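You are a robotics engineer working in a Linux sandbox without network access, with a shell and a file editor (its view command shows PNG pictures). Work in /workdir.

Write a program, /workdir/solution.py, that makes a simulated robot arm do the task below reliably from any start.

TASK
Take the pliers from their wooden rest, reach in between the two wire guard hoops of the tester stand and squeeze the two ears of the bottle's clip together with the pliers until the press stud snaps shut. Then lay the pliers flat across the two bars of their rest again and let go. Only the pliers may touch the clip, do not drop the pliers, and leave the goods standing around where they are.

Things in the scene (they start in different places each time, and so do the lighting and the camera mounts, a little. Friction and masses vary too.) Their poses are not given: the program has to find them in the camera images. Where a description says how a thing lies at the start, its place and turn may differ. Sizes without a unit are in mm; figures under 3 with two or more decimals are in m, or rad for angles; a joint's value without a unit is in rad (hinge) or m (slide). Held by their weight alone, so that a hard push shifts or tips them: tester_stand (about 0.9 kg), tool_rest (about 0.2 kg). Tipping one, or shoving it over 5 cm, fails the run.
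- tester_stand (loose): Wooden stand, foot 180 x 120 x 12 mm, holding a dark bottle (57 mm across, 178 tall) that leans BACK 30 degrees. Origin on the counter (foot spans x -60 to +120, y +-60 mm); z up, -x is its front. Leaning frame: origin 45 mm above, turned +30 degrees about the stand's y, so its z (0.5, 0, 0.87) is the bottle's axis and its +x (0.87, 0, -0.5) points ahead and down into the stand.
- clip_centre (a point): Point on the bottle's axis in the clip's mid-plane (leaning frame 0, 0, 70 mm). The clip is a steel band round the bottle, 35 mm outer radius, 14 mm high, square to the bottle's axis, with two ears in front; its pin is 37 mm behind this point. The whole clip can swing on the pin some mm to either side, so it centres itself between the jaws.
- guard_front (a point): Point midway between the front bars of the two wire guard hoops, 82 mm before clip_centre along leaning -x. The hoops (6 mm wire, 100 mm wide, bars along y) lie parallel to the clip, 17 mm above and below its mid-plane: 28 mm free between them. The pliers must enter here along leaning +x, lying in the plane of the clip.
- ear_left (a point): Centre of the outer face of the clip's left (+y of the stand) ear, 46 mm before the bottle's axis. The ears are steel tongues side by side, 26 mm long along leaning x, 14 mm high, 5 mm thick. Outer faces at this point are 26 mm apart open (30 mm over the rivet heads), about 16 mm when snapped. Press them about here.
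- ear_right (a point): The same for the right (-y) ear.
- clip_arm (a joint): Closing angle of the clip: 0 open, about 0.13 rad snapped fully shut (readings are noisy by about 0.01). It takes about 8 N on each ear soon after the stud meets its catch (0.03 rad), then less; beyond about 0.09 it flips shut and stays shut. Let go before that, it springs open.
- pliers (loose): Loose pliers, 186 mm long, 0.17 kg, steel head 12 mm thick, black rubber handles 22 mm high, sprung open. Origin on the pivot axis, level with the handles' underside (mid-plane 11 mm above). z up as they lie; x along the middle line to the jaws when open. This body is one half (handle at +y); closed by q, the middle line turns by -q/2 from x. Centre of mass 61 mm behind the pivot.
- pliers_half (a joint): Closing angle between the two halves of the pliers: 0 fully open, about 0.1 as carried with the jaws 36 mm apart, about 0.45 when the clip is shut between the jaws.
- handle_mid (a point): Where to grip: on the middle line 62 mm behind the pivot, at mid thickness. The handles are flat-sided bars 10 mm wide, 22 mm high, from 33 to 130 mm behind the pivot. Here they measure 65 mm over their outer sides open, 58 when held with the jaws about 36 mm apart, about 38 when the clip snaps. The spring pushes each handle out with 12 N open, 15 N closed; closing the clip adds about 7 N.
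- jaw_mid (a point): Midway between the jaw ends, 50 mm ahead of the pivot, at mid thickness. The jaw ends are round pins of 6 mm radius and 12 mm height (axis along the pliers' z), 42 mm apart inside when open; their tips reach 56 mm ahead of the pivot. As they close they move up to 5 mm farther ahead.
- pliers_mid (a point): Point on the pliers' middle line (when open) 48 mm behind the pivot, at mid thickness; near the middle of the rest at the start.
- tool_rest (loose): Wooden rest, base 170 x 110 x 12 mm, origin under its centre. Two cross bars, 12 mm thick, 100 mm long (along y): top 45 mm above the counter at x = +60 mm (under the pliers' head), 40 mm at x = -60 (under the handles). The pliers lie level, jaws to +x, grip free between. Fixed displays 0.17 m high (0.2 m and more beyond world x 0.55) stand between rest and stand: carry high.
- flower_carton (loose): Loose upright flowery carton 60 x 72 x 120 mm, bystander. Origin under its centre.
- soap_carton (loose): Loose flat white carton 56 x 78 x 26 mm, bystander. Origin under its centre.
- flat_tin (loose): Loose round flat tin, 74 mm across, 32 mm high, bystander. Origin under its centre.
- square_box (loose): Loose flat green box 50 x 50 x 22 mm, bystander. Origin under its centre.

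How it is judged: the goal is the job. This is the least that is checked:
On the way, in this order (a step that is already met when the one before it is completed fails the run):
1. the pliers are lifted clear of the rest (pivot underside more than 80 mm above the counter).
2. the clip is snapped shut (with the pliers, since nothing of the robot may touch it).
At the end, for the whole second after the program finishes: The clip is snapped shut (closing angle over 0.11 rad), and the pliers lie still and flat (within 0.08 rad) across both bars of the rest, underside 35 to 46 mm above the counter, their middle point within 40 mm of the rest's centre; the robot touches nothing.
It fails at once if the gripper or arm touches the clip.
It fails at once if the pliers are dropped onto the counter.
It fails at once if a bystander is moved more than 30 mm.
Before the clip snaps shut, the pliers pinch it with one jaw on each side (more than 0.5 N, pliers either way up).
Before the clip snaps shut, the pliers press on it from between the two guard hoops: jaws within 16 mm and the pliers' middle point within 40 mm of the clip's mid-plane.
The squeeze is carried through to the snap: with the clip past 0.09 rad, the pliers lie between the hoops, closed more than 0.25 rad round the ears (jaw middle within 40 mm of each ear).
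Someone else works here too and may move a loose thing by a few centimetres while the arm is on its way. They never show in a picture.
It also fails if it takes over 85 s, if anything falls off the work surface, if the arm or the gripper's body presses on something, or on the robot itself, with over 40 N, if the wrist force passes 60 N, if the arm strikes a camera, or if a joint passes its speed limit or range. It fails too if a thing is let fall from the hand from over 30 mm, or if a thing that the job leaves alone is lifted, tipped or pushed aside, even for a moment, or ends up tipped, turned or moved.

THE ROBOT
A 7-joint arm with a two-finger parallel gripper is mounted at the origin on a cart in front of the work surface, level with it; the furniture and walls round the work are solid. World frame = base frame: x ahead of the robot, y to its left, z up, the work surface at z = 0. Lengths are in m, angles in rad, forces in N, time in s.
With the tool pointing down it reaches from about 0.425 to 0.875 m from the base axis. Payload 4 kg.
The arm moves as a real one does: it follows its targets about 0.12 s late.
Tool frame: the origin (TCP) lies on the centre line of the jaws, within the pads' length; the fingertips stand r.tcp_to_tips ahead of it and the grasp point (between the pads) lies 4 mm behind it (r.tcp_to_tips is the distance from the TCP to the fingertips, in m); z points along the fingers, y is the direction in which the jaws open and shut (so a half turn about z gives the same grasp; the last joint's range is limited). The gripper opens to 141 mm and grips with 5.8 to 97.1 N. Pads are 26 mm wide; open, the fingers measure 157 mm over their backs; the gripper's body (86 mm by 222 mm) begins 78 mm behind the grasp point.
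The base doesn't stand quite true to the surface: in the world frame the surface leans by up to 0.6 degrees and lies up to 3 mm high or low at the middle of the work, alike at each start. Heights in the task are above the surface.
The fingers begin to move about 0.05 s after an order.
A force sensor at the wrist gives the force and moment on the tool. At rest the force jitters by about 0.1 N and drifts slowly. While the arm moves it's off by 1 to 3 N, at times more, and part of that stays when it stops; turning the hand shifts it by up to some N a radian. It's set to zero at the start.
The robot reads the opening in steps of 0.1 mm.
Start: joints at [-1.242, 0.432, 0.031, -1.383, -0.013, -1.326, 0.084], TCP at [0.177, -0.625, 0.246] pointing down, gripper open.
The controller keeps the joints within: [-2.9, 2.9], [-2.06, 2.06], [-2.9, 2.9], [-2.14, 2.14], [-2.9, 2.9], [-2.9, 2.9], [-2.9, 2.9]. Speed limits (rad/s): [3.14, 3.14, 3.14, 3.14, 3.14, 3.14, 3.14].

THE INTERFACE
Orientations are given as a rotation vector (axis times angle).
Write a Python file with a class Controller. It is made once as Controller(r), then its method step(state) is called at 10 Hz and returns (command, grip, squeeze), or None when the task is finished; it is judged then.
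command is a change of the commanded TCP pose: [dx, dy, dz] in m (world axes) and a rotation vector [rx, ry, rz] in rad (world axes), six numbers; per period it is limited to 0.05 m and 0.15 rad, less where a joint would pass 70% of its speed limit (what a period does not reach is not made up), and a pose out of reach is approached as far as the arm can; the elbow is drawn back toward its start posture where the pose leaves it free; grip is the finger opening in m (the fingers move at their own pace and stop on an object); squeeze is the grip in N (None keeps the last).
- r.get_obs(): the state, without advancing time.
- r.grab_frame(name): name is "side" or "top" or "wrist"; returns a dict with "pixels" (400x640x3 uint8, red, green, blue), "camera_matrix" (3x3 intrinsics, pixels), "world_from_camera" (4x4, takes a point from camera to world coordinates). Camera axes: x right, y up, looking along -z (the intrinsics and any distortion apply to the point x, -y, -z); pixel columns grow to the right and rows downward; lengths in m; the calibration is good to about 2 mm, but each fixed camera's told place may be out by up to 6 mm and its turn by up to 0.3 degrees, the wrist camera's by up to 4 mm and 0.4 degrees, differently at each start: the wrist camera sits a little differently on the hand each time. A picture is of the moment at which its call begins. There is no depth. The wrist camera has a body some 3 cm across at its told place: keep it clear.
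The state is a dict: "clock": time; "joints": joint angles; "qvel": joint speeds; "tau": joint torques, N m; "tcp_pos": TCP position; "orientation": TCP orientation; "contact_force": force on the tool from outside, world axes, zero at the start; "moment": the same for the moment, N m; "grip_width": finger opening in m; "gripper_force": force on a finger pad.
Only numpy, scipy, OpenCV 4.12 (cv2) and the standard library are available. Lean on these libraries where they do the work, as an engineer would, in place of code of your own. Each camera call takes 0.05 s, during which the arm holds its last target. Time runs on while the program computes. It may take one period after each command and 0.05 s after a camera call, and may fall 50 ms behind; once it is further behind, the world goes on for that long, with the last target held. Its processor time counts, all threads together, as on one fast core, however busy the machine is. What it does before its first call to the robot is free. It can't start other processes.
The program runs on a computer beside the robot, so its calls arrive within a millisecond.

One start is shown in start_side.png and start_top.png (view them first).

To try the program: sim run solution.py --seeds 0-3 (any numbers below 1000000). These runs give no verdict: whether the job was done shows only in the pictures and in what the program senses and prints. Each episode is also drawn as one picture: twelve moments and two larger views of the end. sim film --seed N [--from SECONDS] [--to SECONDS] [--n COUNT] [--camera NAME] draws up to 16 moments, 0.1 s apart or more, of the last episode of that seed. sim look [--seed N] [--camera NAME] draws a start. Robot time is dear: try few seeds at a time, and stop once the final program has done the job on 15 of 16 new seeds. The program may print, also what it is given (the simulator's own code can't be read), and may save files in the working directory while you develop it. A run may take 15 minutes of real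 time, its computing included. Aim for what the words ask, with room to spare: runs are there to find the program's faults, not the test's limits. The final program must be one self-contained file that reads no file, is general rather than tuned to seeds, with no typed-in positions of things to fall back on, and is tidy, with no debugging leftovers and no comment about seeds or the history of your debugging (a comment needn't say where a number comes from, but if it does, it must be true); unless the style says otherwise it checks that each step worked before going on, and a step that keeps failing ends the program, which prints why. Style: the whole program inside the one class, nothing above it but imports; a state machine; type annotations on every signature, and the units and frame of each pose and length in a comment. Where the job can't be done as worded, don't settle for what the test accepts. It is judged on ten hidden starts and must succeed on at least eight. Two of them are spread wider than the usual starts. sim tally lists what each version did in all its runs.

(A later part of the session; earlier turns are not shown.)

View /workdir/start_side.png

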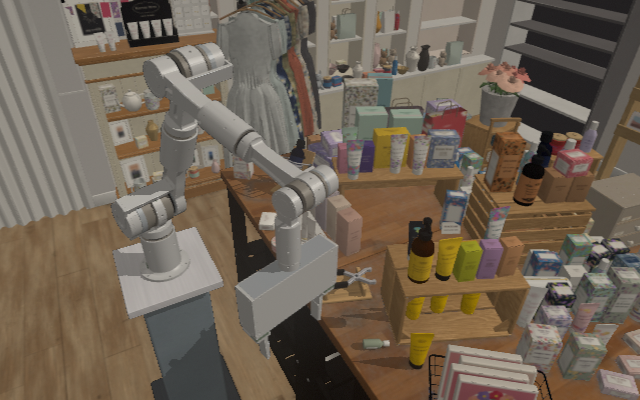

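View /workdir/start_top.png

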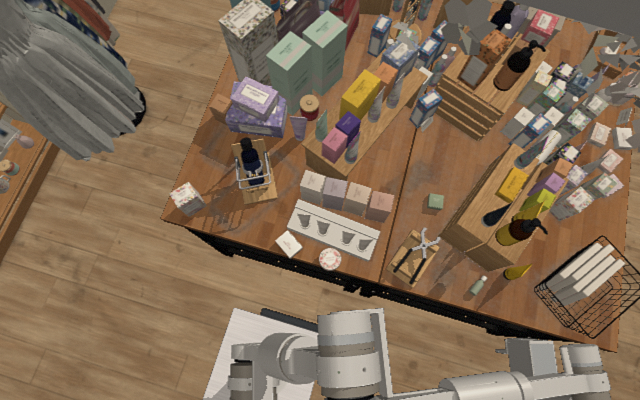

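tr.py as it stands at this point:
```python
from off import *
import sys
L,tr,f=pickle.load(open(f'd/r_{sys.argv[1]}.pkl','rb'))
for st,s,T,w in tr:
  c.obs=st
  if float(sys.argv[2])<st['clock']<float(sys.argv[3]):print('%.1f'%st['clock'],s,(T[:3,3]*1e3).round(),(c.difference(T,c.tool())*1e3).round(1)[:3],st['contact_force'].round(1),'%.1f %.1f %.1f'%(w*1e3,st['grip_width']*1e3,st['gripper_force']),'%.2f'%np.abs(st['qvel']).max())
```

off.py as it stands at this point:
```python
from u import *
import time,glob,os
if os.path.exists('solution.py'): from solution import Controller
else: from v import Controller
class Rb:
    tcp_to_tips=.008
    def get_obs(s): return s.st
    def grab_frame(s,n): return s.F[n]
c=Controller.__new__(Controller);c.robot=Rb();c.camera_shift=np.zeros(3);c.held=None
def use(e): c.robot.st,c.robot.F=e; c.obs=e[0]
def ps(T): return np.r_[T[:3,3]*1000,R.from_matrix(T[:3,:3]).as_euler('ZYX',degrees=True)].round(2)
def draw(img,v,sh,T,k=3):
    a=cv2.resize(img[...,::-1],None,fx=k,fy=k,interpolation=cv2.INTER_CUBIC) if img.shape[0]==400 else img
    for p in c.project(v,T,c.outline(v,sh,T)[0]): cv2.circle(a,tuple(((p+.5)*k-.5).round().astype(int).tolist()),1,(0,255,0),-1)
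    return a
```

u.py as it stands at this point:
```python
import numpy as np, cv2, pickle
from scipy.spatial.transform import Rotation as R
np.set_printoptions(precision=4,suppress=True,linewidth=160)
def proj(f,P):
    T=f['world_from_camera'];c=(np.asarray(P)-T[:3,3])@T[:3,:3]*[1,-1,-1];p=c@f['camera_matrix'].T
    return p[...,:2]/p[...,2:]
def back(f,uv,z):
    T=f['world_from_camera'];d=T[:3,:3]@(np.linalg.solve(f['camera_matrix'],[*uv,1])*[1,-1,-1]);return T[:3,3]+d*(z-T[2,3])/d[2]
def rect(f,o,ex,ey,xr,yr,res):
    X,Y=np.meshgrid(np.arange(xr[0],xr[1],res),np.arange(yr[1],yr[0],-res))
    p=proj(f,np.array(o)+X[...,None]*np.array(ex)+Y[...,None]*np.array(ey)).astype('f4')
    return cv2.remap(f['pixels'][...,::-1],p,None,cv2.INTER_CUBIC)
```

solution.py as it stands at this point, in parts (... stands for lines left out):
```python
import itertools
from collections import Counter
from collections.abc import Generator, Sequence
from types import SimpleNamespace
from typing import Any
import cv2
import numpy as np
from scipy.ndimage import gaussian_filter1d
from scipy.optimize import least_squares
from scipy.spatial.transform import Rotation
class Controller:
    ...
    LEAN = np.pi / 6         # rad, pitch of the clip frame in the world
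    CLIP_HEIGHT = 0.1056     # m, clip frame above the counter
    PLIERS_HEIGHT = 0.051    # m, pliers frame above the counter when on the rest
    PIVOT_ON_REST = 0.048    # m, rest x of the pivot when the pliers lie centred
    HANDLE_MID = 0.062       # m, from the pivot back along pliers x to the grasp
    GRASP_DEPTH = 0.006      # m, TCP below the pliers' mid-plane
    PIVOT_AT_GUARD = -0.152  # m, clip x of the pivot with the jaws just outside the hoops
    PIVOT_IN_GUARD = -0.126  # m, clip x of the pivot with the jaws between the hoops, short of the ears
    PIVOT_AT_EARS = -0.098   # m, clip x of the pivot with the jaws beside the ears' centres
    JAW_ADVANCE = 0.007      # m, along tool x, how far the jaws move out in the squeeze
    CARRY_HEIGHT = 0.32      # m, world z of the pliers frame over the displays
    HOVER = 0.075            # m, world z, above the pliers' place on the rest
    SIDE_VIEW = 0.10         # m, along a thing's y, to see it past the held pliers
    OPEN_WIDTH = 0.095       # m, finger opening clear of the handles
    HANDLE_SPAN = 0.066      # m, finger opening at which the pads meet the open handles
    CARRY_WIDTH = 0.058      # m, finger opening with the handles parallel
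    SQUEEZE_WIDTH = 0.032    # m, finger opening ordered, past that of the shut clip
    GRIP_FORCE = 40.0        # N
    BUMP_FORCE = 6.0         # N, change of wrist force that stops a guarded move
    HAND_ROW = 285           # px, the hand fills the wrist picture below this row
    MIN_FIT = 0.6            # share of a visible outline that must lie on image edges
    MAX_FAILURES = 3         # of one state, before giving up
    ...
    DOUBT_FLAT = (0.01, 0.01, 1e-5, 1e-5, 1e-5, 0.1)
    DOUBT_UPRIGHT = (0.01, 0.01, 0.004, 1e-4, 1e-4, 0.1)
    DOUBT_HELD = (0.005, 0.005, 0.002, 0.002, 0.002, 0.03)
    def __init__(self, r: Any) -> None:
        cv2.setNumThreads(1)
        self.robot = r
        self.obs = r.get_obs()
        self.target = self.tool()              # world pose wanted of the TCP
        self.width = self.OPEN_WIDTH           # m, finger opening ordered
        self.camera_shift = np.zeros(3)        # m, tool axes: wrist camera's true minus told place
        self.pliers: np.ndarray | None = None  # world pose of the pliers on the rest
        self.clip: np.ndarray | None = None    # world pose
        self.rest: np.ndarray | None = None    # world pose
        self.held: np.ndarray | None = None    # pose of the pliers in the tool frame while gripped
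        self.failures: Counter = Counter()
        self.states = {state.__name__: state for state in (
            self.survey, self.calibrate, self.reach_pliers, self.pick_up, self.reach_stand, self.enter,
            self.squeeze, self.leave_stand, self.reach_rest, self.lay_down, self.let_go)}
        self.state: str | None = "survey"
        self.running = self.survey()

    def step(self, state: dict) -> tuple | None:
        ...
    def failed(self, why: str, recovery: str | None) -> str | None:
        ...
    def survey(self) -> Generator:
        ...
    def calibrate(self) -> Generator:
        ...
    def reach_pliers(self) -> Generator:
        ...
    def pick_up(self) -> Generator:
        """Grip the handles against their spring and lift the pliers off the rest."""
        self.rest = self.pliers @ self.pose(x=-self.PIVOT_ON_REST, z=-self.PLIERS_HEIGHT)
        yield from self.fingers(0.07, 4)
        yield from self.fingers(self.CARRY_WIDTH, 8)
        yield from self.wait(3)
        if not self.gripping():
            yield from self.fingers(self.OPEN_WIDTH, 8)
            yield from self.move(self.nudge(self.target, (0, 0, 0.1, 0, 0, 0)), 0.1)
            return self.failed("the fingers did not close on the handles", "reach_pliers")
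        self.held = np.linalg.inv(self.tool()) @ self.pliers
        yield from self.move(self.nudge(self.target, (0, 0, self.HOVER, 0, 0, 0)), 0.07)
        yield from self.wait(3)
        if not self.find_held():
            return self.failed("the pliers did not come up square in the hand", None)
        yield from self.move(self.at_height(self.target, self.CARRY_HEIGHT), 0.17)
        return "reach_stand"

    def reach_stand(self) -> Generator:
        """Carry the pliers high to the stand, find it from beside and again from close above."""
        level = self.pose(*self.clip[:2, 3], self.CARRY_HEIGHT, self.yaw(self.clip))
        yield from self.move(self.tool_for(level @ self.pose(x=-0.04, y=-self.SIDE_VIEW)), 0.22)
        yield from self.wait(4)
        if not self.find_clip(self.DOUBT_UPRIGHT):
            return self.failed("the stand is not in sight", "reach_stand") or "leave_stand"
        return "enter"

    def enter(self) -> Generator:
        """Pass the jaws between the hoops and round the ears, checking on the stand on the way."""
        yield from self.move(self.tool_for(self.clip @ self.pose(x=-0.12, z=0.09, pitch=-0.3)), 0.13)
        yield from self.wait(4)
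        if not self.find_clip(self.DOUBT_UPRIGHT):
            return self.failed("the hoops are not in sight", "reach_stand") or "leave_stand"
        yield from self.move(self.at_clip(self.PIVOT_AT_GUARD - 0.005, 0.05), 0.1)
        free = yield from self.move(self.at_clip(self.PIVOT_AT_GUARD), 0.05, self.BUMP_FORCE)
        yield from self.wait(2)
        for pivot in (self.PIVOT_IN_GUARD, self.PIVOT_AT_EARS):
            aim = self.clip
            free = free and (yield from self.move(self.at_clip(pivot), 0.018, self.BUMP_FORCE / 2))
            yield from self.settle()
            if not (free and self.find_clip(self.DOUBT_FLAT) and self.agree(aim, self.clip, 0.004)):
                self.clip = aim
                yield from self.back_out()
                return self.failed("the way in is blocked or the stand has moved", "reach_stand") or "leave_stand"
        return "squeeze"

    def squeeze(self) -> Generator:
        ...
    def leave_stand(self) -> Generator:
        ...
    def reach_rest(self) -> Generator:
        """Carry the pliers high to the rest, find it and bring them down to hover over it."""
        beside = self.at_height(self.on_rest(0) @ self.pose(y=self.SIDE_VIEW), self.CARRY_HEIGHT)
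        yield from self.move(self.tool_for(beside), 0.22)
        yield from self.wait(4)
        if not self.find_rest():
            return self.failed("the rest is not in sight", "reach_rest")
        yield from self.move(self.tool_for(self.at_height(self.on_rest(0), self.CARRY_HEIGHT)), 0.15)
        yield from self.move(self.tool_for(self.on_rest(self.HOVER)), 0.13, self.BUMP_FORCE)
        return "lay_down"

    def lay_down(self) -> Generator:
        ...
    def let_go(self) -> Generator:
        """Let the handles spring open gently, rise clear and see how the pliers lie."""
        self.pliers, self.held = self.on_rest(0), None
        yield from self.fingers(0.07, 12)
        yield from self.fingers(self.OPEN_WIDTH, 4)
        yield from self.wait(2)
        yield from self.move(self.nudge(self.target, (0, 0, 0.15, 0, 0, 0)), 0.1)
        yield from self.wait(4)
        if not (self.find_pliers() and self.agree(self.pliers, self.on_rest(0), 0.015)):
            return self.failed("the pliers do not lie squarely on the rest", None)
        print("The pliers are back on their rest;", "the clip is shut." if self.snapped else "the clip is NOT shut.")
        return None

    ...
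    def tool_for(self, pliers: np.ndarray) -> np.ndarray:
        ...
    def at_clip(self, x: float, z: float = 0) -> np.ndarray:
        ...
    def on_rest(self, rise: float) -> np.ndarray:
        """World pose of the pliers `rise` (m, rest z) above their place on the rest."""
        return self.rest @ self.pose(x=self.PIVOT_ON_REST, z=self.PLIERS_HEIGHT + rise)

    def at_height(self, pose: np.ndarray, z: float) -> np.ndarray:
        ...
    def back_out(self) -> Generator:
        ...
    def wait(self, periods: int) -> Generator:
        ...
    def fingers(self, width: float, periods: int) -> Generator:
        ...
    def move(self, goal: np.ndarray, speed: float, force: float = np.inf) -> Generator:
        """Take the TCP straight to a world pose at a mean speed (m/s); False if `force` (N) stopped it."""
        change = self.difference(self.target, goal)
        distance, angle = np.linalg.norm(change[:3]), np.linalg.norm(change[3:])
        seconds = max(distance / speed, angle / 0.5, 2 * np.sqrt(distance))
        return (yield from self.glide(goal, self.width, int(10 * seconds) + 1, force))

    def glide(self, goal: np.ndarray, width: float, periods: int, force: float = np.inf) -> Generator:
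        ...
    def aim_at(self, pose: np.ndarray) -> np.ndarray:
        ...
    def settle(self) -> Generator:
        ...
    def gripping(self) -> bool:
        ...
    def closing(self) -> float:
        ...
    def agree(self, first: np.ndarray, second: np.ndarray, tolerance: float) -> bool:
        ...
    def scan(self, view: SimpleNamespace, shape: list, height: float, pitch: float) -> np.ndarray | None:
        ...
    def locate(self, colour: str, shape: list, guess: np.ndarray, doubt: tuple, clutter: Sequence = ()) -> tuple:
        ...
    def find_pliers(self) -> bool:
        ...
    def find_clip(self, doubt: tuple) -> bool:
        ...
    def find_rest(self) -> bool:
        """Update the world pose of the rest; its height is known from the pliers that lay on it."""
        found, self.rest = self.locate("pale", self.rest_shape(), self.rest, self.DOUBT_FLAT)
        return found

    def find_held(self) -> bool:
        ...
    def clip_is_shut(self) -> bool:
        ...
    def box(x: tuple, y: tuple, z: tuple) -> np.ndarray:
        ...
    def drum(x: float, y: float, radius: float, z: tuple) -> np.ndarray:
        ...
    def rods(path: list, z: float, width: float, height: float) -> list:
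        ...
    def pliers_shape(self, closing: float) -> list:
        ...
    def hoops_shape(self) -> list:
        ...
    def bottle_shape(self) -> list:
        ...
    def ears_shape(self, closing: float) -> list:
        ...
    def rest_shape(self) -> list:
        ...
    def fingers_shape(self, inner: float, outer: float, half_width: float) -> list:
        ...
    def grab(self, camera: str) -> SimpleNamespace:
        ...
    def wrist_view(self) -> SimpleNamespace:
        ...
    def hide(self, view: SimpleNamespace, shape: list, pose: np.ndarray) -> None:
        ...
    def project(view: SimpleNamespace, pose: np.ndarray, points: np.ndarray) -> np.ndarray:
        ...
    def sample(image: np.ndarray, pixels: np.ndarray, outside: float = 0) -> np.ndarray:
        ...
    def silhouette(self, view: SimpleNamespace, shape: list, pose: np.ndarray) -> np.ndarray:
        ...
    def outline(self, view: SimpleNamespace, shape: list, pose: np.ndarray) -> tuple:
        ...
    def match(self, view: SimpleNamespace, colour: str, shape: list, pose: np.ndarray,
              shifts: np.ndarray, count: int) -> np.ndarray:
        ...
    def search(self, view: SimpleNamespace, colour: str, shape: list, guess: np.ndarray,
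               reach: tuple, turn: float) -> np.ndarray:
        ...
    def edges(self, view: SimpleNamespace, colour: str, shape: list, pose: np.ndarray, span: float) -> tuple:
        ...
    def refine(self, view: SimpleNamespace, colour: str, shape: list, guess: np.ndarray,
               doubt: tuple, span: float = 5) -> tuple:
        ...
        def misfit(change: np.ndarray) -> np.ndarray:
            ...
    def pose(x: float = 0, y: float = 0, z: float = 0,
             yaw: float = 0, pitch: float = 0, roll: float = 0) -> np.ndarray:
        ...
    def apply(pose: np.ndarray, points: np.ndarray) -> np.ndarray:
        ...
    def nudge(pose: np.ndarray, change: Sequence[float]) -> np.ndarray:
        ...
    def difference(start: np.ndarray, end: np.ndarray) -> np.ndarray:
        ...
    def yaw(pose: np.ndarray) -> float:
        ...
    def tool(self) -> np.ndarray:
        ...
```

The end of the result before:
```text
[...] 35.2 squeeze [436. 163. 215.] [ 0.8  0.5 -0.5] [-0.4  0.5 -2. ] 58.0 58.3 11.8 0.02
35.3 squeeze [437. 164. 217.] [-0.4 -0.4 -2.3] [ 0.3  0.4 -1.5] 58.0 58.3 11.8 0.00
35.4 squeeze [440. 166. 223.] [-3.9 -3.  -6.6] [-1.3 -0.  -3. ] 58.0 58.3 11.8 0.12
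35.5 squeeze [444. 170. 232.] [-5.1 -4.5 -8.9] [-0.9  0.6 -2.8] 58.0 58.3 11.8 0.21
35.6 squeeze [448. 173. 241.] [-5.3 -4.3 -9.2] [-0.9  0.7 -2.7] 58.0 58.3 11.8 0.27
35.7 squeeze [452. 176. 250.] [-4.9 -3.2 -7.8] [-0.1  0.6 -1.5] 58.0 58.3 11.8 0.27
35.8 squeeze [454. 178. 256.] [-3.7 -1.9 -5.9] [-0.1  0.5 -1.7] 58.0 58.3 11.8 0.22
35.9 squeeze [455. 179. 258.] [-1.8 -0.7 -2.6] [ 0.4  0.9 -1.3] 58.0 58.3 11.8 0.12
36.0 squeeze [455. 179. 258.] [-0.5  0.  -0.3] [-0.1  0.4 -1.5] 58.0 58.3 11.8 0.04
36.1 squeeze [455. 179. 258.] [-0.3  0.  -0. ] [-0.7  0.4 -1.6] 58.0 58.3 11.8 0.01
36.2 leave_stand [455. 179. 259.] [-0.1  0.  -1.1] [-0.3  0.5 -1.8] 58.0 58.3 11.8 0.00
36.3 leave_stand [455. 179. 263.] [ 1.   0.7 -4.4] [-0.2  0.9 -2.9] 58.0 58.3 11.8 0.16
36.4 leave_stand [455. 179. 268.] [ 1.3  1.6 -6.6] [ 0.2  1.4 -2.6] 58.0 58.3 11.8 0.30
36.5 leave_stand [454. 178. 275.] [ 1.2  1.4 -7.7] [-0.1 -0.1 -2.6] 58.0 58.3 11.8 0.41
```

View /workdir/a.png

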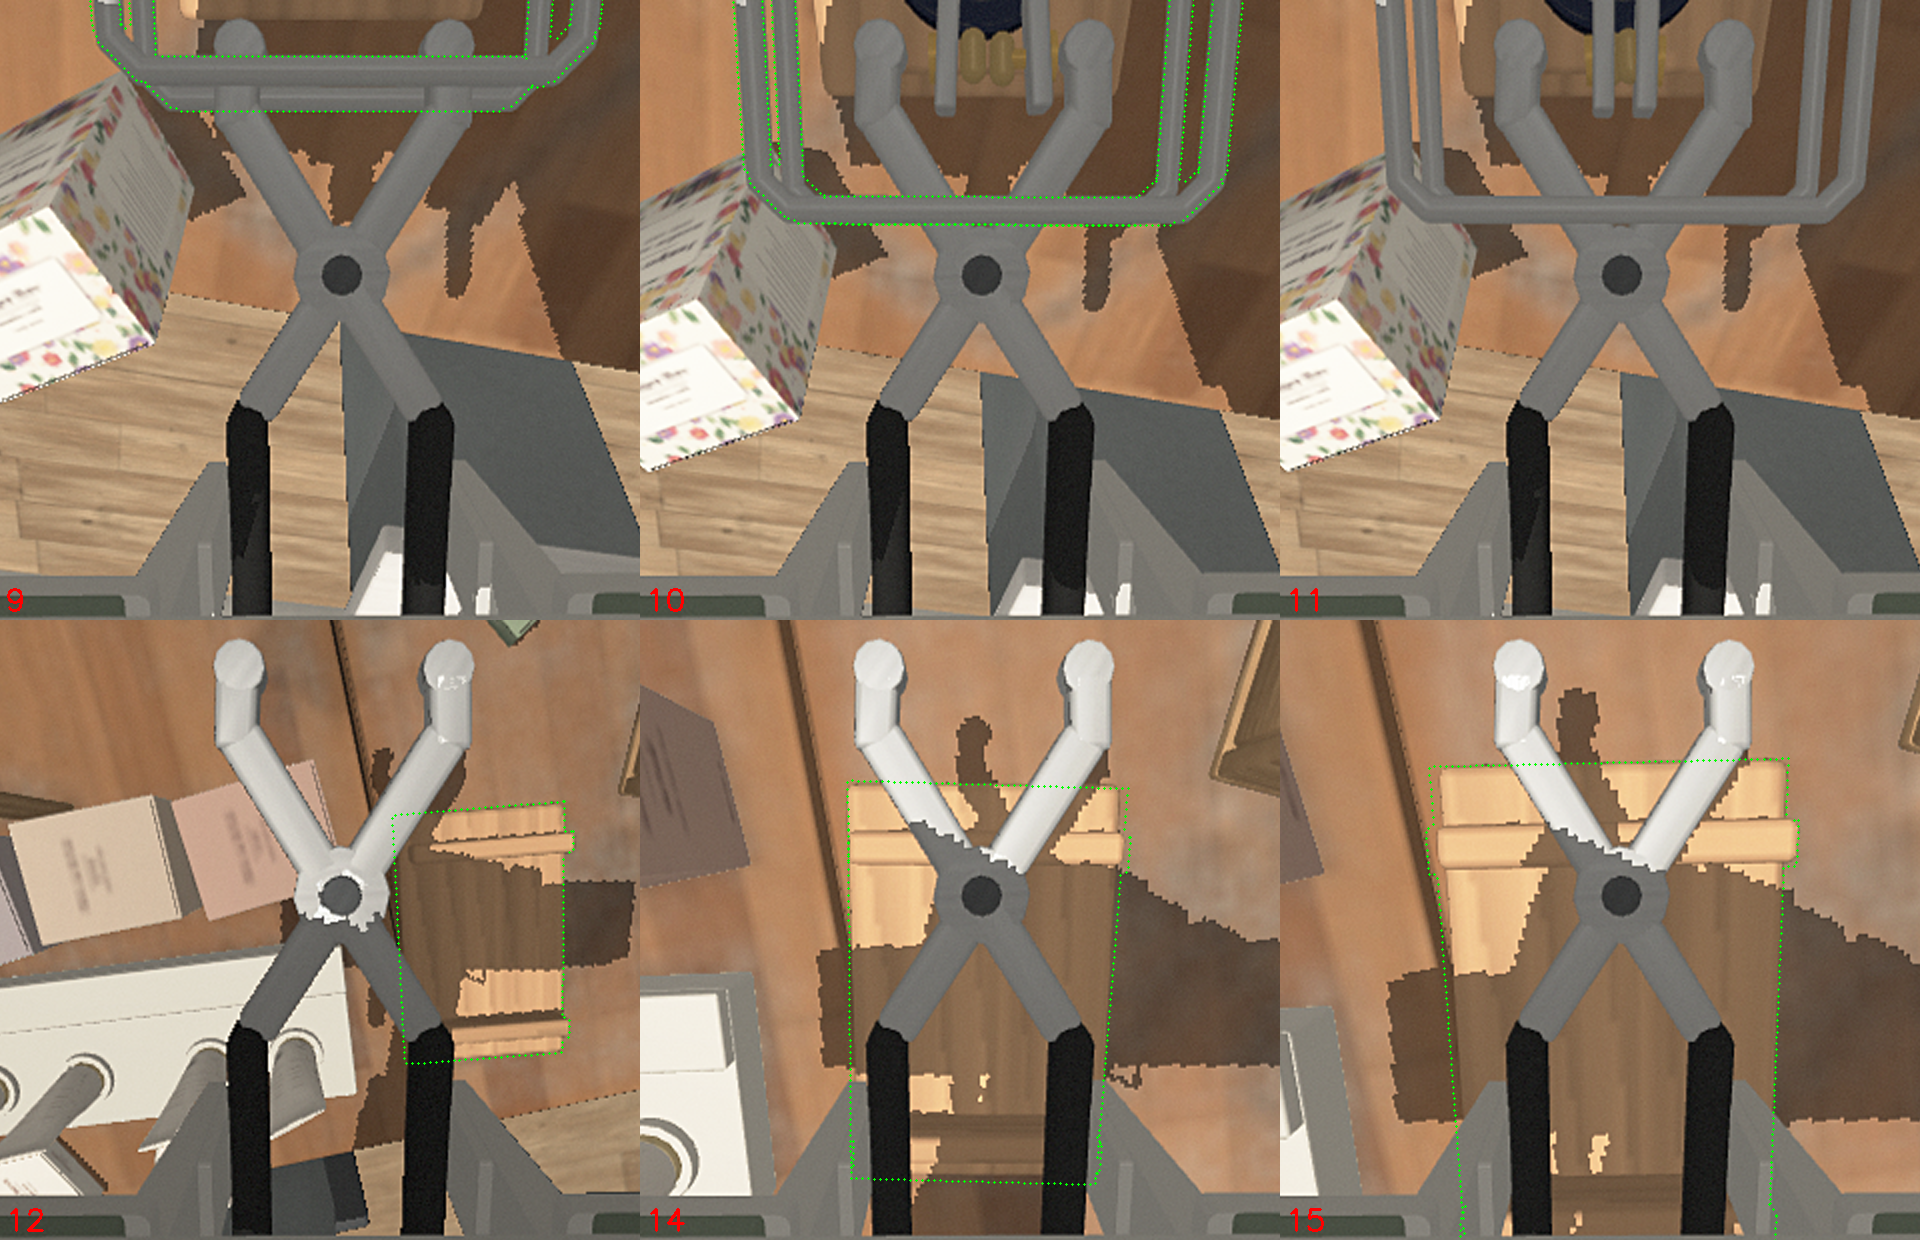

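```bash
cd /workdir; python3 tr.py 90054225 52 56; python3 tr.py 86754873 49.7 53;python3 -c "
from off import *
for k in ('90054225','86754873','89456635'):
  L,tr,f=pickle.load(open(f'd/r_{k}.pkl','rb'))
  F=[np.linalg.norm(t[0]['contact_force']) for t in tr];i=np.argmax(F);print(tr[i][0]['clock'],F[i])
  F=[np.abs(t[0]['qvel']).max() for t in tr];i=np.argmax(F);print(tr[i][0]['clock'],F[i])
  for i,n,T,q,h,cs,*_ in f:
    if n=='rest':
      use(L[i]);c.held=h;c.camera_shift=cs;v=c.wrist_view();T,q=c.refine(v,'pale',c.rest_shape(),T,(.01,.01,.01,1e-5,1e-5,.1),8);print(i,ps(T),q)
"
cat solution.py dbg.txt > probe.py; cat >> probe.py <<'E'
    def squeeze(s):
        yield from s.move(s.at_clip(-.12),.02); yield from s.settle()
        for d in (1,-1):
            yield from s.move(s.at_clip(-.12,.002*d),.02); yield from s.wait(3)
            f0=s.obs['contact_force'].copy()
            for k in range(40):
                yield s.aim_at(s.at_clip(-.12,(.002+.0003*k)*d))
                df=(s.obs['contact_force']-f0)@s.clip[:3,2]
                if abs(df)>.6: print(d,ps(np.linalg.inv(s.clip)@s.tool()@s.held),df)
                if abs(df)>1.5: break
            yield from s.move(s.at_clip(-.12),.02)
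        return None
E
sim run probe.py --seeds 3 | tail -32
```

```text
52.0 lay_down [ 480. -366.  125.] [ 0.2 -0.2  0.3] [ 0.2  0.2 -1.3] 58.0 58.3 11.9 0.01
52.1 lay_down [ 480. -366.  125.] [ 0.2 -0.   0.3] [ 0.2  0.3 -1.1] 58.0 58.3 11.9 0.00
52.3 lay_down [ 480. -366.  129.] [ 0.2  0.  -3.1] [-0.1  0.2 -1.5] 58.0 58.3 11.9 0.00
52.4 lay_down [ 480. -366.  138.] [ -1.7   1.3 -12.5] [-0.6  0.3 -3.6] 58.0 58.3 11.9 0.16
52.5 lay_down [ 480. -366.  154.] [ -3.9   2.8 -20. ] [-1.6  1.6 -2.4] 58.0 58.3 11.9 0.26
52.6 lay_down [ 480. -366.  174.] [ -1.7   1.6 -23.8] [-0.6 -0.  -1.5] 58.0 58.3 11.9 0.30
52.7 lay_down [ 480. -366.  197.] [ -0.5   0.4 -27.1] [-1.4 -0.2 -2.2] 58.0 58.3 11.9 0.45
52.8 lay_down [ 480. -366.  223.] [ -0.5   0.3 -29.4] [-0.5 -0.5 -1.5] 58.0 58.3 11.9 0.50
52.9 lay_down [ 480. -366.  248.] [ -0.2   0.3 -29.8] [ 0.5  0.1 -1.8] 58.0 58.3 11.9 0.52
53.0 lay_down [ 480. -366.  271.] [  0.    0.1 -28.3] [ 1.6  0.  -2.2] 58.0 58.3 11.9 0.51
53.1 lay_down [ 480. -366.  291.] [  0.1   0.1 -25. ] [ 1.4 -0.4 -0.5] 58.0 58.3 11.9 0.46
53.2 lay_down [ 480. -366.  307.] [  0.2   0.  -20.2] [-0.3  0.5 -0.3] 58.0 58.3 11.9 0.38
53.3 lay_down [ 480. -366.  317.] [  0.2  -0.  -14.1] [-0.5 -0.  -0.9] 58.0 58.3 11.9 0.28
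53.4 lay_down [ 480. -366.  320.] [ 0.1  0.  -6.9] [ 0.6  0.8 -0.5] 58.0 58.3 11.9 0.16
49.8 reach_rest [ 483. -267.  315.] [0.7 0.3 0.4] [ 0.6  0.1 -1.6] 58.0 58.3 12.6 0.02
49.9 reach_rest [ 482. -271.  315.] [1.2 3.5 0.4] [ 0.5  0.8 -1.3] 58.0 58.3 12.6 0.06
50.0 reach_rest [ 477. -284.  315.] [ 3.7 13.8  0.4] [ 1.3  3.3 -1.6] 58.0 58.3 12.6 0.18
50.1 reach_rest [ 471. -303.  315.] [ 4.3 21.1  0.3] [-0.   3.  -1.9] 58.0 58.3 12.6 0.31
50.2 reach_rest [ 464. -325.  315.] [ 6.3 23.2  0.3] [ 0.5  0.9 -1.7] 58.0 58.3 12.6 0.38
50.3 reach_rest [ 458. -344.  315.] [ 6.4 21.1  0.3] [ 0.2  0.2 -2.3] 58.0 58.3 12.6 0.38
50.4 reach_rest [ 454. -357.  315.] [ 3.4 13.9  0.2] [ 0.7  0.3 -0.4] 58.0 58.3 12.6 0.33
50.5 reach_rest [ 452. -362.  315.] [-3.6  1.4  0.4] [-2.1 -3.5 -1.1] 58.0 58.3 12.6 0.16
50.6 reach_rest [ 452. -362.  313.] [-3.5 -2.   2. ] [ 0.2 -0.5 -1.5] 58.0 58.3 12.6 0.06
50.7 reach_rest [ 452. -362.  307.] [-0.2  0.6  6.6] [ 0.4  1.2 -1.2] 58.0 58.3 12.6 0.05
50.8 reach_rest [ 452. -362.  297.] [ 3.2  1.7 12.1] [ 1.1  1.9 -0.6] 58.0 58.3 12.6 0.22
50.9 reach_rest [ 455. -360.  309.] [-0.8 -0.4 -6.8] [ 0.7  1.1 -4.6] 58.0 58.3 12.6 0.08
51.0 lay_down [ 455. -360.  309.] [-2.8 -1.  -5. ] [ 0.3  0.6 -2.2] 58.0 58.3 12.6 0.05
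51.1 lay_down [ 455. -360.  309.] [-1.4 -0.1 -3.6] [ 0.4  0.9 -2. ] 58.0 58.3 12.6 0.03
51.2 lay_down [ 455. -360.  309.] [ 1.1  0.1 -3. ] [ 0.9  1.2 -2.1] 58.0 58.3 12.6 0.04
51.4 lay_down [ 455. -360.  308.] [ 0.9  0.3 -0.1] [ 0.3  0.8 -1.5] 58.0 58.3 12.6 0.01
51.5 lay_down [ 455. -360.  304.] [0.8 0.1 3.8] [ 0.4  0.9 -1.5] 58.0 58.3 12.6 0.01
51.6 lay_down [ 455. -360.  298.] [ 1.3 -0.8  8.2] [ 0.1  0.7 -0.9] 58.0 58.3 12.6 0.14
51.7 lay_down [ 455. -360.  290.] [ 0.8 -1.1 11.3] [ 0.4  0.9 -1.4] 58.0 58.3 12.6 0.15
51.8 lay_down [ 455. -360.  280.] [ 0.4 -0.4 13.9] [ 0.3  1.3 -0.8] 58.0 58.3 12.6 0.18
51.9 lay_down [ 455. -361.  268.] [ 0.2  0.2 14.8] [ 0.   0.1 -1. ] 58.0 58.3 12.6 0.24
52.0 lay_down [ 455. -361.  254.] [ 0.4  0.1 15.4] [ 0.2  0.2 -1.2] 58.0 58.3 12.6 0.27
52.1 lay_down [ 454. -361.  240.] [ 0.2 -0.3 15.9] [ 0.3 -0.  -1.8] 58.0 58.3 12.6 0.29
52.2 lay_down [ 454. -362.  225.] [ 0.1 -0.4 16.3] [ 0.2  0.1 -1.7] 58.0 58.3 12.6 0.31
52.3 lay_down [ 454. -362.  210.] [ 0.2 -0.3 16.5] [ 0.1  0.5 -1.2] 58.0 58.3 12.6 0.32
52.4 lay_down [ 454. -362.  195.] [ 0.2 -0.3 16.4] [ 1.   1.1 -1.3] 58.0 58.3 12.6 0.32
52.5 lay_down [ 453. -362.  181.] [ 0.3 -0.2 15.8] [ 0.   1.  -1.4] 58.0 58.3 12.6 0.31
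52.6 lay_down [ 453. -363.  167.] [ 0.3 -0.2 14.8] [-0.4  0.1 -1.9] 58.0 58.3 12.6 0.29
52.7 lay_down [ 453. -363.  155.] [ 0.4 -0.2 13.3] [-0.3  1.  -1.5] 58.0 58.3 12.6 0.26
52.8 lay_down [ 453. -363.  145.] [ 0.4 -0.1 11.6] [ 0.4  0.7 -1.5] 58.0 58.3 12.6 0.23
52.9 lay_down [ 453. -363.  137.] [ 0.5 -0.1  9.5] [-0.   1.2 -1.7] 58.0 58.3 12.6 0.19
18.8167 17.312377062121694
18.8167 0.7466093008418947
12 [ 495.11 -372.33   -6.13  -12.35    0.      0.  ] 0.9875
14 [ 496.07 -371.73   -2.69  -12.28    0.      0.  ] 0.9692307692307692
15 [ 495.08 -372.28   -5.43  -12.43    0.      0.  ] 1.0
17 [ 495.99 -371.83   -2.58  -12.29    0.      0.  ] 1.0
18 [ 495.08 -372.36   -5.64  -12.48    0.      0.  ] 1.0
20 [ 495.87 -371.8    -2.96  -12.36    0.      0.  ] 0.9848484848484849
40.2 6.74208149424045
38.75 0.5875440147995044
12 [ 466.89 -369.05   -4.65  -18.18    0.     -0.  ] 1.0
14 [ 467.2  -369.65   -2.85  -18.27    0.     -0.  ] 0.9923076923076923
15 [ 466.83 -369.23   -4.66  -18.34    0.     -0.  ] 1.0
17 [ 467.04 -369.67   -2.89  -18.25    0.     -0.  ] 0.9769230769230769
18 [ 466.76 -369.17   -4.45  -18.29    0.     -0.  ] 1.0
20 [ 466.22 -368.54   -3.94  -18.08    0.     -0.  ] 1.0
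21 [ 467.48 -370.15   -3.19  -18.3     0.     -0.  ] 0.9772727272727273
18.2417 4.244416872218715
36.4917 0.5760685380330498
12 [ 497.77 -333.24   -2.79   -8.43    0.      0.  ] 0.9302325581395349
14 [ 497.47 -335.31   -2.51   -8.35    0.      0.  ] 0.855072463768116
15 [ 497.92 -336.08   -3.19   -8.23    0.      0.  ] 0.8333333333333334
17 [ 497.5  -335.17   -2.43   -8.41    0.      0.  ] 0.8307692307692308
18 [ 497.83 -336.05   -3.1    -8.29    0.      0.  ] 0.8527131782945736
20 [ 497.29 -335.22   -2.85   -8.33    0.      0.  ] 0.824
seed 3: stopped at 20.90 s: the force at the wrist passed 60 N (20.9 s, 3.97 s of it while the program computed)
  peaks (forces smoothed over 0.04 s; joint_speed as a share of its limit): {'wrist_N': 60.22, 'joint_speed': 0.67}
  printed:
      0.1 0 survey pliers [ 513.7 -381.4   51.   -13.    -0.    -0. ] 0.98 err [-0. -0.  0. -0.  0. -0.]
      0.1 0 survey stand [633.5 191.7 105.6  28.9  30.    0. ] 0.96 err [-0. -0.  0. -0.  0. -0.]
      4.4 1 calibrate fing [ 1.  -0.5 -1.5 -0.   0.   0. ] 1.00 err [-0. -0.  0. -0.  0.  0.]
      7.3 2 reach_pliers pliers [ 509.9 -373.9   54.8  -12.8    0.     0. ] 1.00 err [-1.8 -1.7  2.4 -2.2 -2.4 -4.5]
      9.5 3 reach_pliers pliers [ 510.4 -374.7   55.8  -12.8    0.    -0. ] 1.00 err [ 0.3 -1.   2.1 -1.8 -2.1  1.6]
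     12.0 4 reach_pliers pliers [ 510.7 -375.8   55.4  -12.9    0.     0. ] 0.98 err [-0.1 -0.8  1.9 -1.5 -1.6  1.5]
     13.8 5 reach_pliers pliers [ 510.8 -376.1   54.9  -12.9    0.     0. ] 0.97 err [ 0.1 -0.1  0.   0.  -0.   0.3]
     16.8 6 pick_up held [ 64.6   0.1  -5.9   0.2   0.1 180. ] 0.97 err [ 0.   0.  -0.1  0.3  0.2 -0.1]
     20.4 7 reach_stand hoops [630.6 196.5 107.1  29.1  30.   -0. ] 0.94 err [ -17.   -43.9   -0.6  -60.    25.3 -388.9]
seed 3 drawn, picture: /workdir/pics/film_36_3.png
1 run
```

```bash
cd /workdir; sim film --seed 3 --from 18 --to 20.9 --n 12 --camera side; sim film --seed 3 --from 18 --to 20.9 --n 12 --camera top; python3 -c "
from off import *
L,tr,f=pickle.load(open('d/r_90054225.pkl','rb'))
for st,s,T,w in tr:
  c.obs=st
  if 17.3<st['clock']<20.3:print('%.1f'%st['clock'],(T[:3,3]*1e3).round(),(c.difference(T,c.tool())*1e3).round(),st['contact_force'].round(1),st['joints'].round(2))
"
```

```text
picture: /workdir/pics/part_1_3.png
picture: /workdir/pics/part_2_3.png
17.3 [ 486. -377.  320.] [ 1. -0. -4. -1. -4. -0.] [ 0.1  0.6 -0.2] [-0.59  0.34  0.01 -1.36 -0.   -1.44 -0.37]
17.4 [ 486. -375.  320.] [ 1. -2. -0. -1. -3. -3.] [-0.  -0.  -1.2] [-0.59  0.34  0.01 -1.35 -0.   -1.45 -0.37]
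17.5 [ 487. -369.  320.] [ -0.  -7.   1.  -1.  -2. -11.] [-0.4 -0.4 -2.3] [-0.59  0.34  0.02 -1.35 -0.01 -1.45 -0.37]
17.6 [ 489. -359.  320.] [ -1. -12.   3.  -3.  -4. -19.] [ 0.2 -1.2 -0.7] [-0.59  0.33  0.02 -1.35 -0.01 -1.45 -0.37]
17.7 [ 492. -345.  320.] [ -2. -16.   2.  -2.  -3. -26.] [-0.2 -1.1 -2. ] [-0.57  0.32  0.02 -1.37 -0.01 -1.45 -0.37]
17.8 [ 495. -327.  320.] [ -2. -19.   2.  -1.  -2. -32.] [ 0.6 -0.6 -1.6] [-0.56  0.31  0.03 -1.39 -0.01 -1.44 -0.37]
17.9 [ 498. -306.  319.] [ -3. -23.   1.  -1.  -2. -37.] [-0.3 -1.4 -1.4] [-0.53  0.29  0.04 -1.41 -0.01 -1.44 -0.37]
18.0 [ 503. -282.  319.] [ -3. -26.   1.  -1.  -2. -42.] [-1.1 -1.9 -0.7] [-0.51  0.28  0.05 -1.43 -0.01 -1.43 -0.37]
18.1 [ 507. -255.  319.] [ -4. -28.   1.  -1.  -2. -47.] [ 0.7  0.1 -1.7] [-0.48  0.26  0.06 -1.46 -0.02 -1.42 -0.37]
18.2 [ 512. -226.  319.] [ -4. -31.   1.  -0.  -2. -51.] [ 0.9 -0.7 -1.6] [-0.44  0.24  0.08 -1.48 -0.02 -1.42 -0.36]
18.3 [ 518. -196.  318.] [ -4. -33.   2.  -0.  -2. -54.] [ 1.5 -0.1 -1.1] [-0.41  0.22  0.09 -1.5  -0.02 -1.41 -0.36]
18.4 [ 524. -164.  318.] [ -5. -34.   2.  -0.  -2. -57.] [-0.3 -0.  -1.7] [-0.37  0.21  0.11 -1.52 -0.02 -1.41 -0.35]
18.5 [ 529. -131.  318.] [ -5. -35.   2.  -0.  -2. -58.] [ 0.9  1.9 -3.5] [-0.33  0.2   0.13 -1.54 -0.02 -1.41 -0.34]
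18.6 [535. -98. 317.] [ -5. -36.   2.   0.  -2. -59.] [-0.9 -0.3 -1.6] [-0.28  0.19  0.15 -1.55 -0.03 -1.4  -0.34]
18.7 [541. -65. 317.] [ -5. -35.   2.   0.  -2. -59.] [ 0.6  0.8 -1.6] [-0.24  0.18  0.17 -1.56 -0.03 -1.4  -0.33]
18.8 [547. -33. 317.] [-10. -43.   2. -10.   8. -77.] [-16.7  -3.4   3.2] [-0.2   0.18  0.18 -1.56 -0.04 -1.41 -0.31]
18.9 [552.  -3. 316.] [ -7. -41.   2.  -6.  -2. -65.] [ 7.5  2.  -4. ] [-0.16  0.18  0.2  -1.56 -0.04 -1.4  -0.31]
19.0 [557.  26. 316.] [ -7. -27.   2.   1.  -3. -48.] [-0.5  6.3 -3.1] [-0.11  0.18  0.23 -1.56 -0.04 -1.4  -0.3 ]
19.1 [562.  53. 316.] [ -6. -26.   2.  -0.  -5. -41.] [ 0.7 -0.6 -0.9] [-0.07  0.19  0.25 -1.55 -0.05 -1.4  -0.29]
19.2 [566.  77. 316.] [ -6. -24.   2.  -0.  -5. -37.] [-0.2  0.  -1.7] [-0.03  0.2   0.26 -1.54 -0.05 -1.4  -0.29]
19.3 [570.  98. 315.] [ -6. -20.   2.   1.  -5. -30.] [ 0.   1.2 -1.7] [ 0.    0.21  0.27 -1.52 -0.06 -1.41 -0.28]
19.4 [573. 116. 315.] [ -6. -16.   2.   1.  -5. -24.] [-0.6  0.9 -2.5] [ 0.03  0.22  0.28 -1.51 -0.06 -1.41 -0.28]
19.5 [575. 130. 315.] [ -4. -13.   2.   1.  -4. -20.] [-0.   0.3 -1.8] [ 0.06  0.24  0.29 -1.49 -0.07 -1.42 -0.28]
19.6 [577. 140. 315.] [ -3. -10.   1.   1.  -3. -16.] [-0.5  0.2 -2. ] [ 0.08  0.25  0.29 -1.48 -0.07 -1.42 -0.28]
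19.7 [578. 146. 315.] [ -1.  -7.   1.   1.  -2. -10.] [-0.  -0.3 -1.6] [ 0.1   0.26  0.29 -1.47 -0.07 -1.42 -0.28]
19.8 [579. 148. 315.] [-0. -2.  1.  2. -2. -3.] [-0.   1.1 -1.7] [ 0.11  0.27  0.29 -1.46 -0.07 -1.42 -0.28]
19.9 [579. 148. 315.] [ 1. -1.  1.  0. -2.  0.] [-0.4  0.7 -1.9] [ 0.12  0.27  0.28 -1.45 -0.07 -1.43 -0.28]
20.0 [579. 148. 315.] [ 1. -2.  1. -2. -3. -0.] [-0.4  0.2 -1.7] [ 0.13  0.27  0.27 -1.45 -0.07 -1.43 -0.28]
20.1 [579. 148. 315.] [ 1. -3.  1. -2. -2. -2.] [-0.2  0.3 -1.6] [ 0.13  0.27  0.26 -1.45 -0.07 -1.43 -0.28]
20.2 [579. 148. 315.] [ 1. -3.  1. -1. -2. -4.] [-0.4  0.4 -1.8] [ 0.14  0.27  0.25 -1.45 -0.07 -1.43 -0.29]
```

View /workdir/pics/part_1_3.png

View /workdir/pics/part_2_3.png

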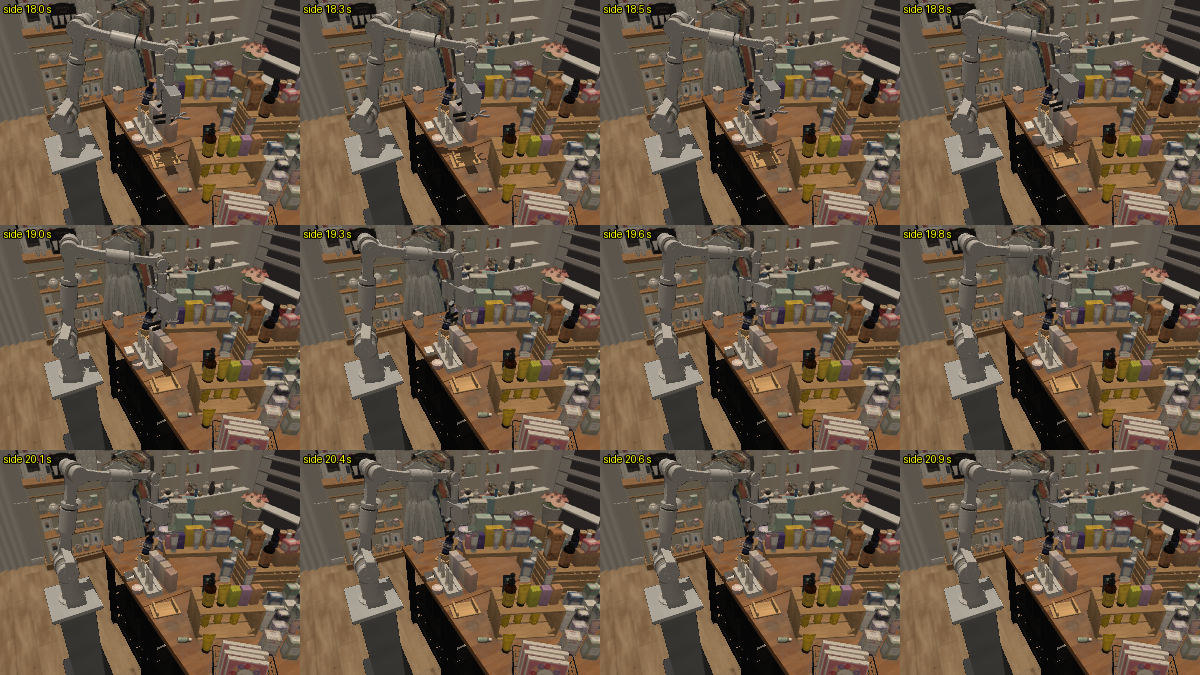

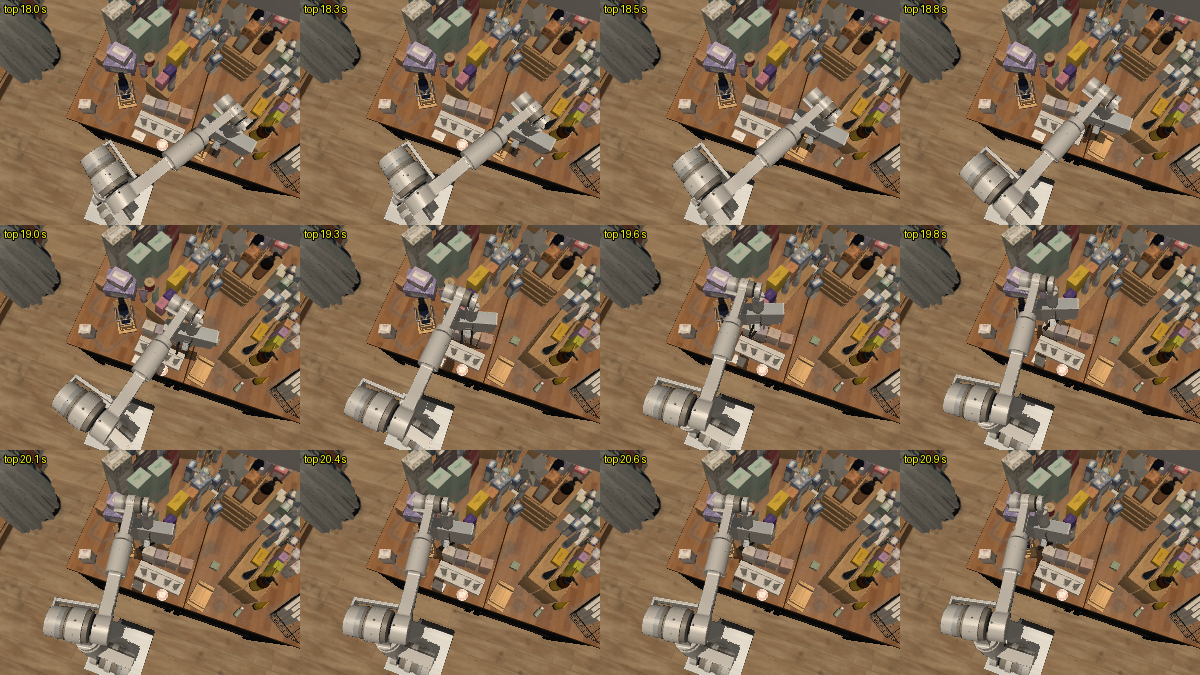

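```bash
cd /workdir; cat > hm.py <<'E'
from u import *
# plane sweep over saved frames of one start
Fs=[]
for s,F in pickle.load(open('d/p1.pkl','rb'))[:1]: pass
st,F=pickle.load(open('d/start.pkl','rb'))
a=cv2.resize(F['top']['pixels'][40:290,270:590,::-1],None,fx=3,fy=3,interpolation=cv2.INTER_CUBIC)
b=cv2.resize(F['side']['pixels'][100:350,270:590,::-1],None,fx=3,fy=3,interpolation=cv2.INTER_CUBIC)
cv2.imwrite('a.png',np.hstack([a,b]))
E
python3 hm.py
```

View /workdir/a.png

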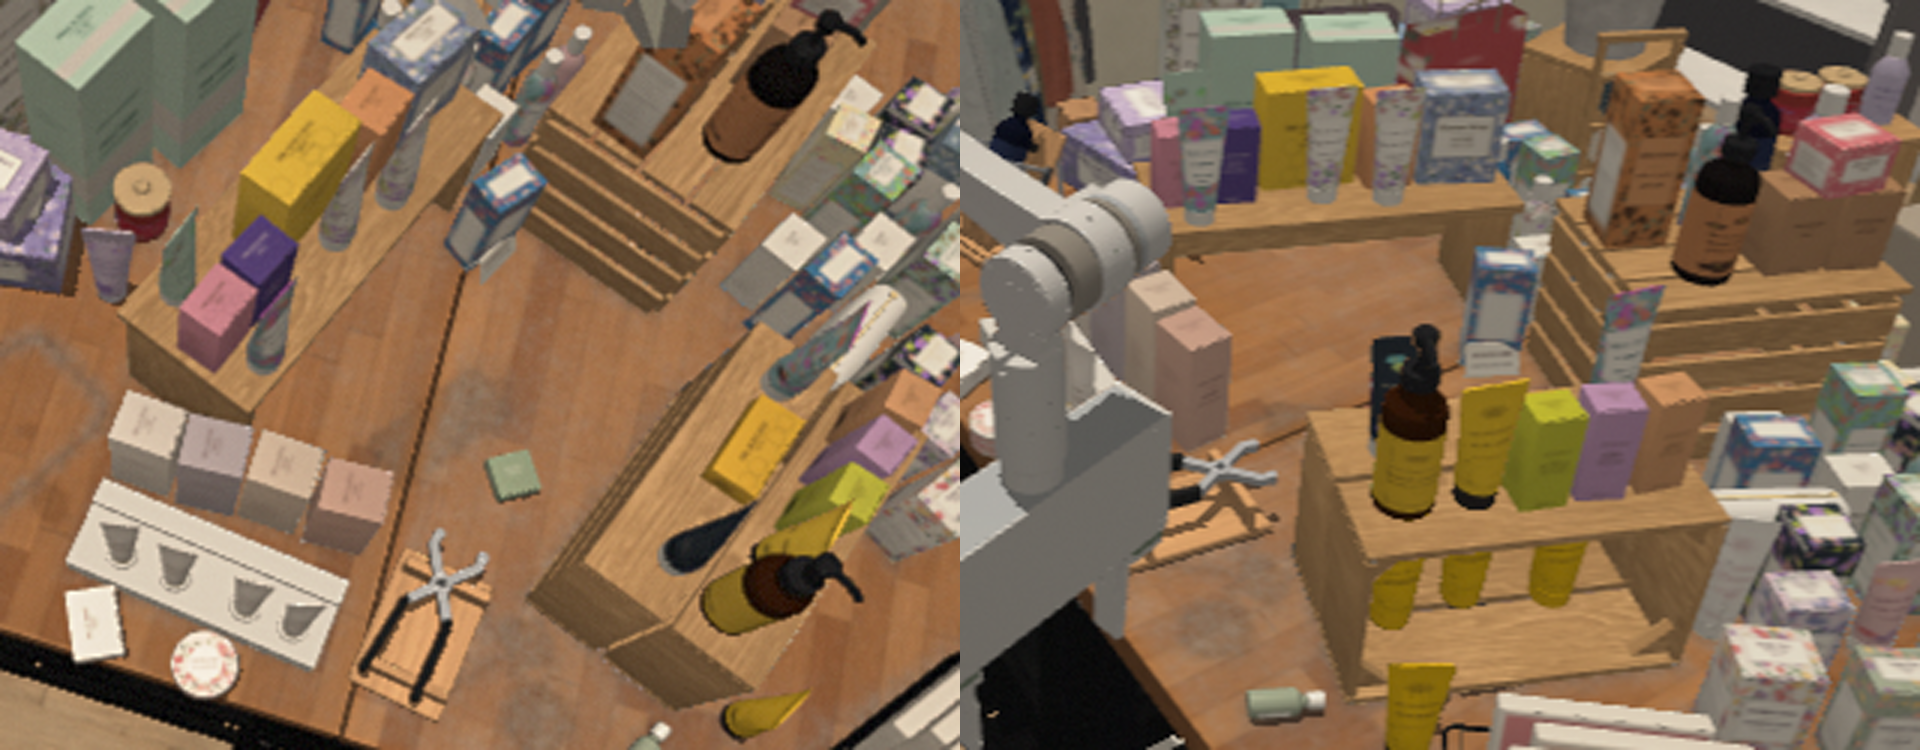

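```bash
cd /workdir; python3 -c "
from u import *
from scipy.optimize import least_squares
st,F=pickle.load(open('d/start.pkl','rb'))
for n,a,b in (('pump',(822,568),(1426,332)),('pump tip',(858,598),(1420,368)),('shelf corner',(582,562),(1309,412)),('shelf c2',(752,690),(1369,560)),('tube',(277,322),(1180,108)),('pink',(212,342),(1157,138)),('carton',(371,530),(1188,349)),('dark tube',(735,535),(1372,338))):
  A=np.array(a)/3+(270,40);B=(np.array(b)-(960,0))/3+(270,100)
  r=least_squares(lambda P:np.r_[proj(F['top'],P)-A,proj(F['side'],P)-B],[.6,0,.2]);print(n,r.x,r.cost)
for n,a,z in(('green tube',(163,250),.33),('green tube',(197,208),.33),('pink',(180,313),.29),('riser',(120,314),.19),('lilac',(108,230),.14)):print(n,back(F['top'],np.array(a)/3+(270,40),z))
"
```

```text
pump [ 0.5674 -0.5785  0.3875] 0.08772663190531035
pump tip [ 0.5442 -0.6087  0.3839] 12.640943930584093
shelf corner [ 0.5726 -0.4407  0.1986] 0.4522475134805557
shelf c2 [ 0.4979 -0.6233  0.1962] 0.5769576715544261
tube [ 0.6545 -0.0842  0.3565] 5.133640071411907
pink [ 0.6507 -0.0305  0.2906] 0.06267289545654112
carton [ 0.5602 -0.2397  0.1471] 0.16988220004440363
dark tube [ 0.5798 -0.5178  0.3434] 20.991092166435497
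green tube [0.7112 0.0378 0.33  ]
green tube [0.7637 0.0198 0.33  ]
pink [0.6714 0.0076 0.29  ]
riser [0.6953 0.0782 0.19  ]
lilac [0.8107 0.1302 0.14  ]
```

```bash
cd /workdir; cat > ed.py <<'E'
s=open('solution.py').read()
def rep(a,b):
    global s
    assert s.count(a)==1,a
    s=s.replace(a,b)
def between(a,b,t):
    global s
    i=s.index(a);j=s.index(b,i);s=s[:i]+t+s[j:]
def save(): open('solution.py','w').write(s);open('dev.py','w').write(s+open('dbg.txt').read())
E
sed -n '/^    def squeeze(s):/,$p' probe.py > probe.txt
python3 - <<'E'
from ed import *
rep("CARRY_HEIGHT = 0.32","CARRY_HEIGHT = 0.39")
rep("self.pose(x=-0.04, y=-self.SIDE_VIEW)","self.pose(x=-0.09, y=self.SIDE_VIEW)")
rep("self.pose(y=self.SIDE_VIEW)","self.pose(x=-0.05, y=self.SIDE_VIEW)")
rep("2 * np.sqrt(distance)","2.6 * np.sqrt(distance)")
rep("        self.failures: Counter","        self.seat_height = self.PLIERS_HEIGHT  # m, world z of the pliers frame as seen on the rest\n        self.snapped = False\n        self.failures: Counter")
rep("        yield from self.fingers(0.07, 4)","        self.seat_height = self.pliers[2, 3]\n        yield from self.fingers(0.07, 4)")
rep("return self.rest @ self.pose(x=self.PIVOT_ON_REST, z=self.PLIERS_HEIGHT + rise)","return self.at_height(self.rest @ self.pose(x=self.PIVOT_ON_REST), self.seat_height + rise)")
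rep("(m, rest z)","(m, world z)")
rep("Update the world pose of the rest; its height is known from the pliers that lay on it.","Update the world pose of the rest.")
rep("self.rest, self.DOUBT_FLAT","self.rest, self.DOUBT_UPRIGHT")
rep("""        yield from self.move(self.tool_for(self.on_rest(self.HOVER)), 0.13, self.BUMP_FORCE)
""","""        yield from self.wait(2)
        if not (yield from self.move(self.tool_for(self.on_rest(self.HOVER)), 0.14, self.BUMP_FORCE)):
            yield from self.move(self.at_height(self.target, self.CARRY_HEIGHT), 0.17)
            return self.failed("the way down to the rest is blocked", "reach_rest")
""")
save()
E
cat dev.py probe.txt > probe.py; sim run probe.py --seeds 3
```

```text
seed 3: ran (39.92 s, 3.97 s of it while the program computed)
  peaks (forces smoothed over 0.04 s; joint_speed as a share of its limit): {'wrist_N': 3.52, 'joint_speed': 0.18}
  printed:
      0.1 0 survey pliers [ 513.7 -381.4   51.   -13.    -0.    -0. ] 0.98 err [-0. -0.  0. -0.  0. -0.]
      0.1 0 survey stand [633.5 191.7 105.6  28.9  30.    0. ] 0.96 err [-0. -0.  0. -0.  0. -0.]
      4.4 1 calibrate fing [ 1.  -0.5 -1.5 -0.   0.   0. ] 1.00 err [-0. -0.  0. -0.  0.  0.]
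      7.7 2 reach_pliers pliers [ 509.7 -373.3   54.   -12.7    0.    -0. ] 0.99 err [-1.8 -1.8  2.4 -2.2 -2.2 -4.7]
     10.7 3 reach_pliers pliers [ 510.4 -374.7   55.8  -12.8    0.    -0. ] 0.99 err [ 0.2 -1.   2.  -1.7 -2.   1.5]
     13.2 4 reach_pliers pliers [ 510.8 -375.8   55.2  -12.9    0.     0. ] 0.98 err [-0.1  0.1 -0.1  0.3  0.4 -0.1]
     14.6 5 reach_pliers pliers [ 510.8 -376.1   54.9  -12.9    0.     0. ] 0.96 err [ 0.3 -0.2  0.2 -0.3 -0.5 -0. ]
     17.6 6 pick_up held [  64.3    0.    -5.9    0.1    0.  -180. ] 0.97 err [ 0.3 -0.1  0.   0.1 -0.2 -0.1]
     22.2 7 reach_stand hoops [630.3 197.1 105.8  28.9  30.    0. ] 0.92 err [ 0.9 -1.8  0.2 -0.4 -1.  -4.1]
     24.0 8 enter hoops [631.4 196.1 106.7  29.   30.    0. ] 0.99 err [ 0.6  0.8  0.5 -0.3 -2.4  3.1]
     27.9 9 enter hoops [631.9 196.6 106.7  29.2  30.    0. ] 0.69 err [ 0.4 -0.3  0.3 -0.1 -0.7 -0.4]
     30.0 10 enter hoops [632.  195.9 106.7  28.9  30.    0. ] 0.86 err [ 0.3  0.4  0.1  0.4 -0.6  1.1]
    1 [-120.    -0.4    9.4   -0.    -0.    -0. ] -0.635563737789453
    1 [-120.1   -0.5    9.6   -0.    -0.     0. ] -1.0219782296606086
    1 [-120.1   -0.5    9.8   -0.     0.     0. ] -1.232814959087084
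    1 [-120.1   -0.5   10.    -0.     0.     0. ] -1.9226820679471754
    -1 [-119.9   -0.4   -4.6   -0.    -0.    -0. ] 0.8155171111494062
    -1 [-119.9   -0.5   -5.2   -0.    -0.    -0. ] 0.6292842365497288
    -1 [-119.9   -0.4   -6.7    0.    -0.    -0. ] 0.7767389072762132
    -1 [-119.9   -0.4   -6.9    0.    -0.1   -0. ] 0.7570250159548386
    -1 [-119.9   -0.4   -7.1    0.    -0.1   -0. ] 1.5804115590670251
    id 87587336 minwidth 0.058320000000000004
seed 3 drawn, picture: /workdir/pics/film_37_3.png
1 run
```

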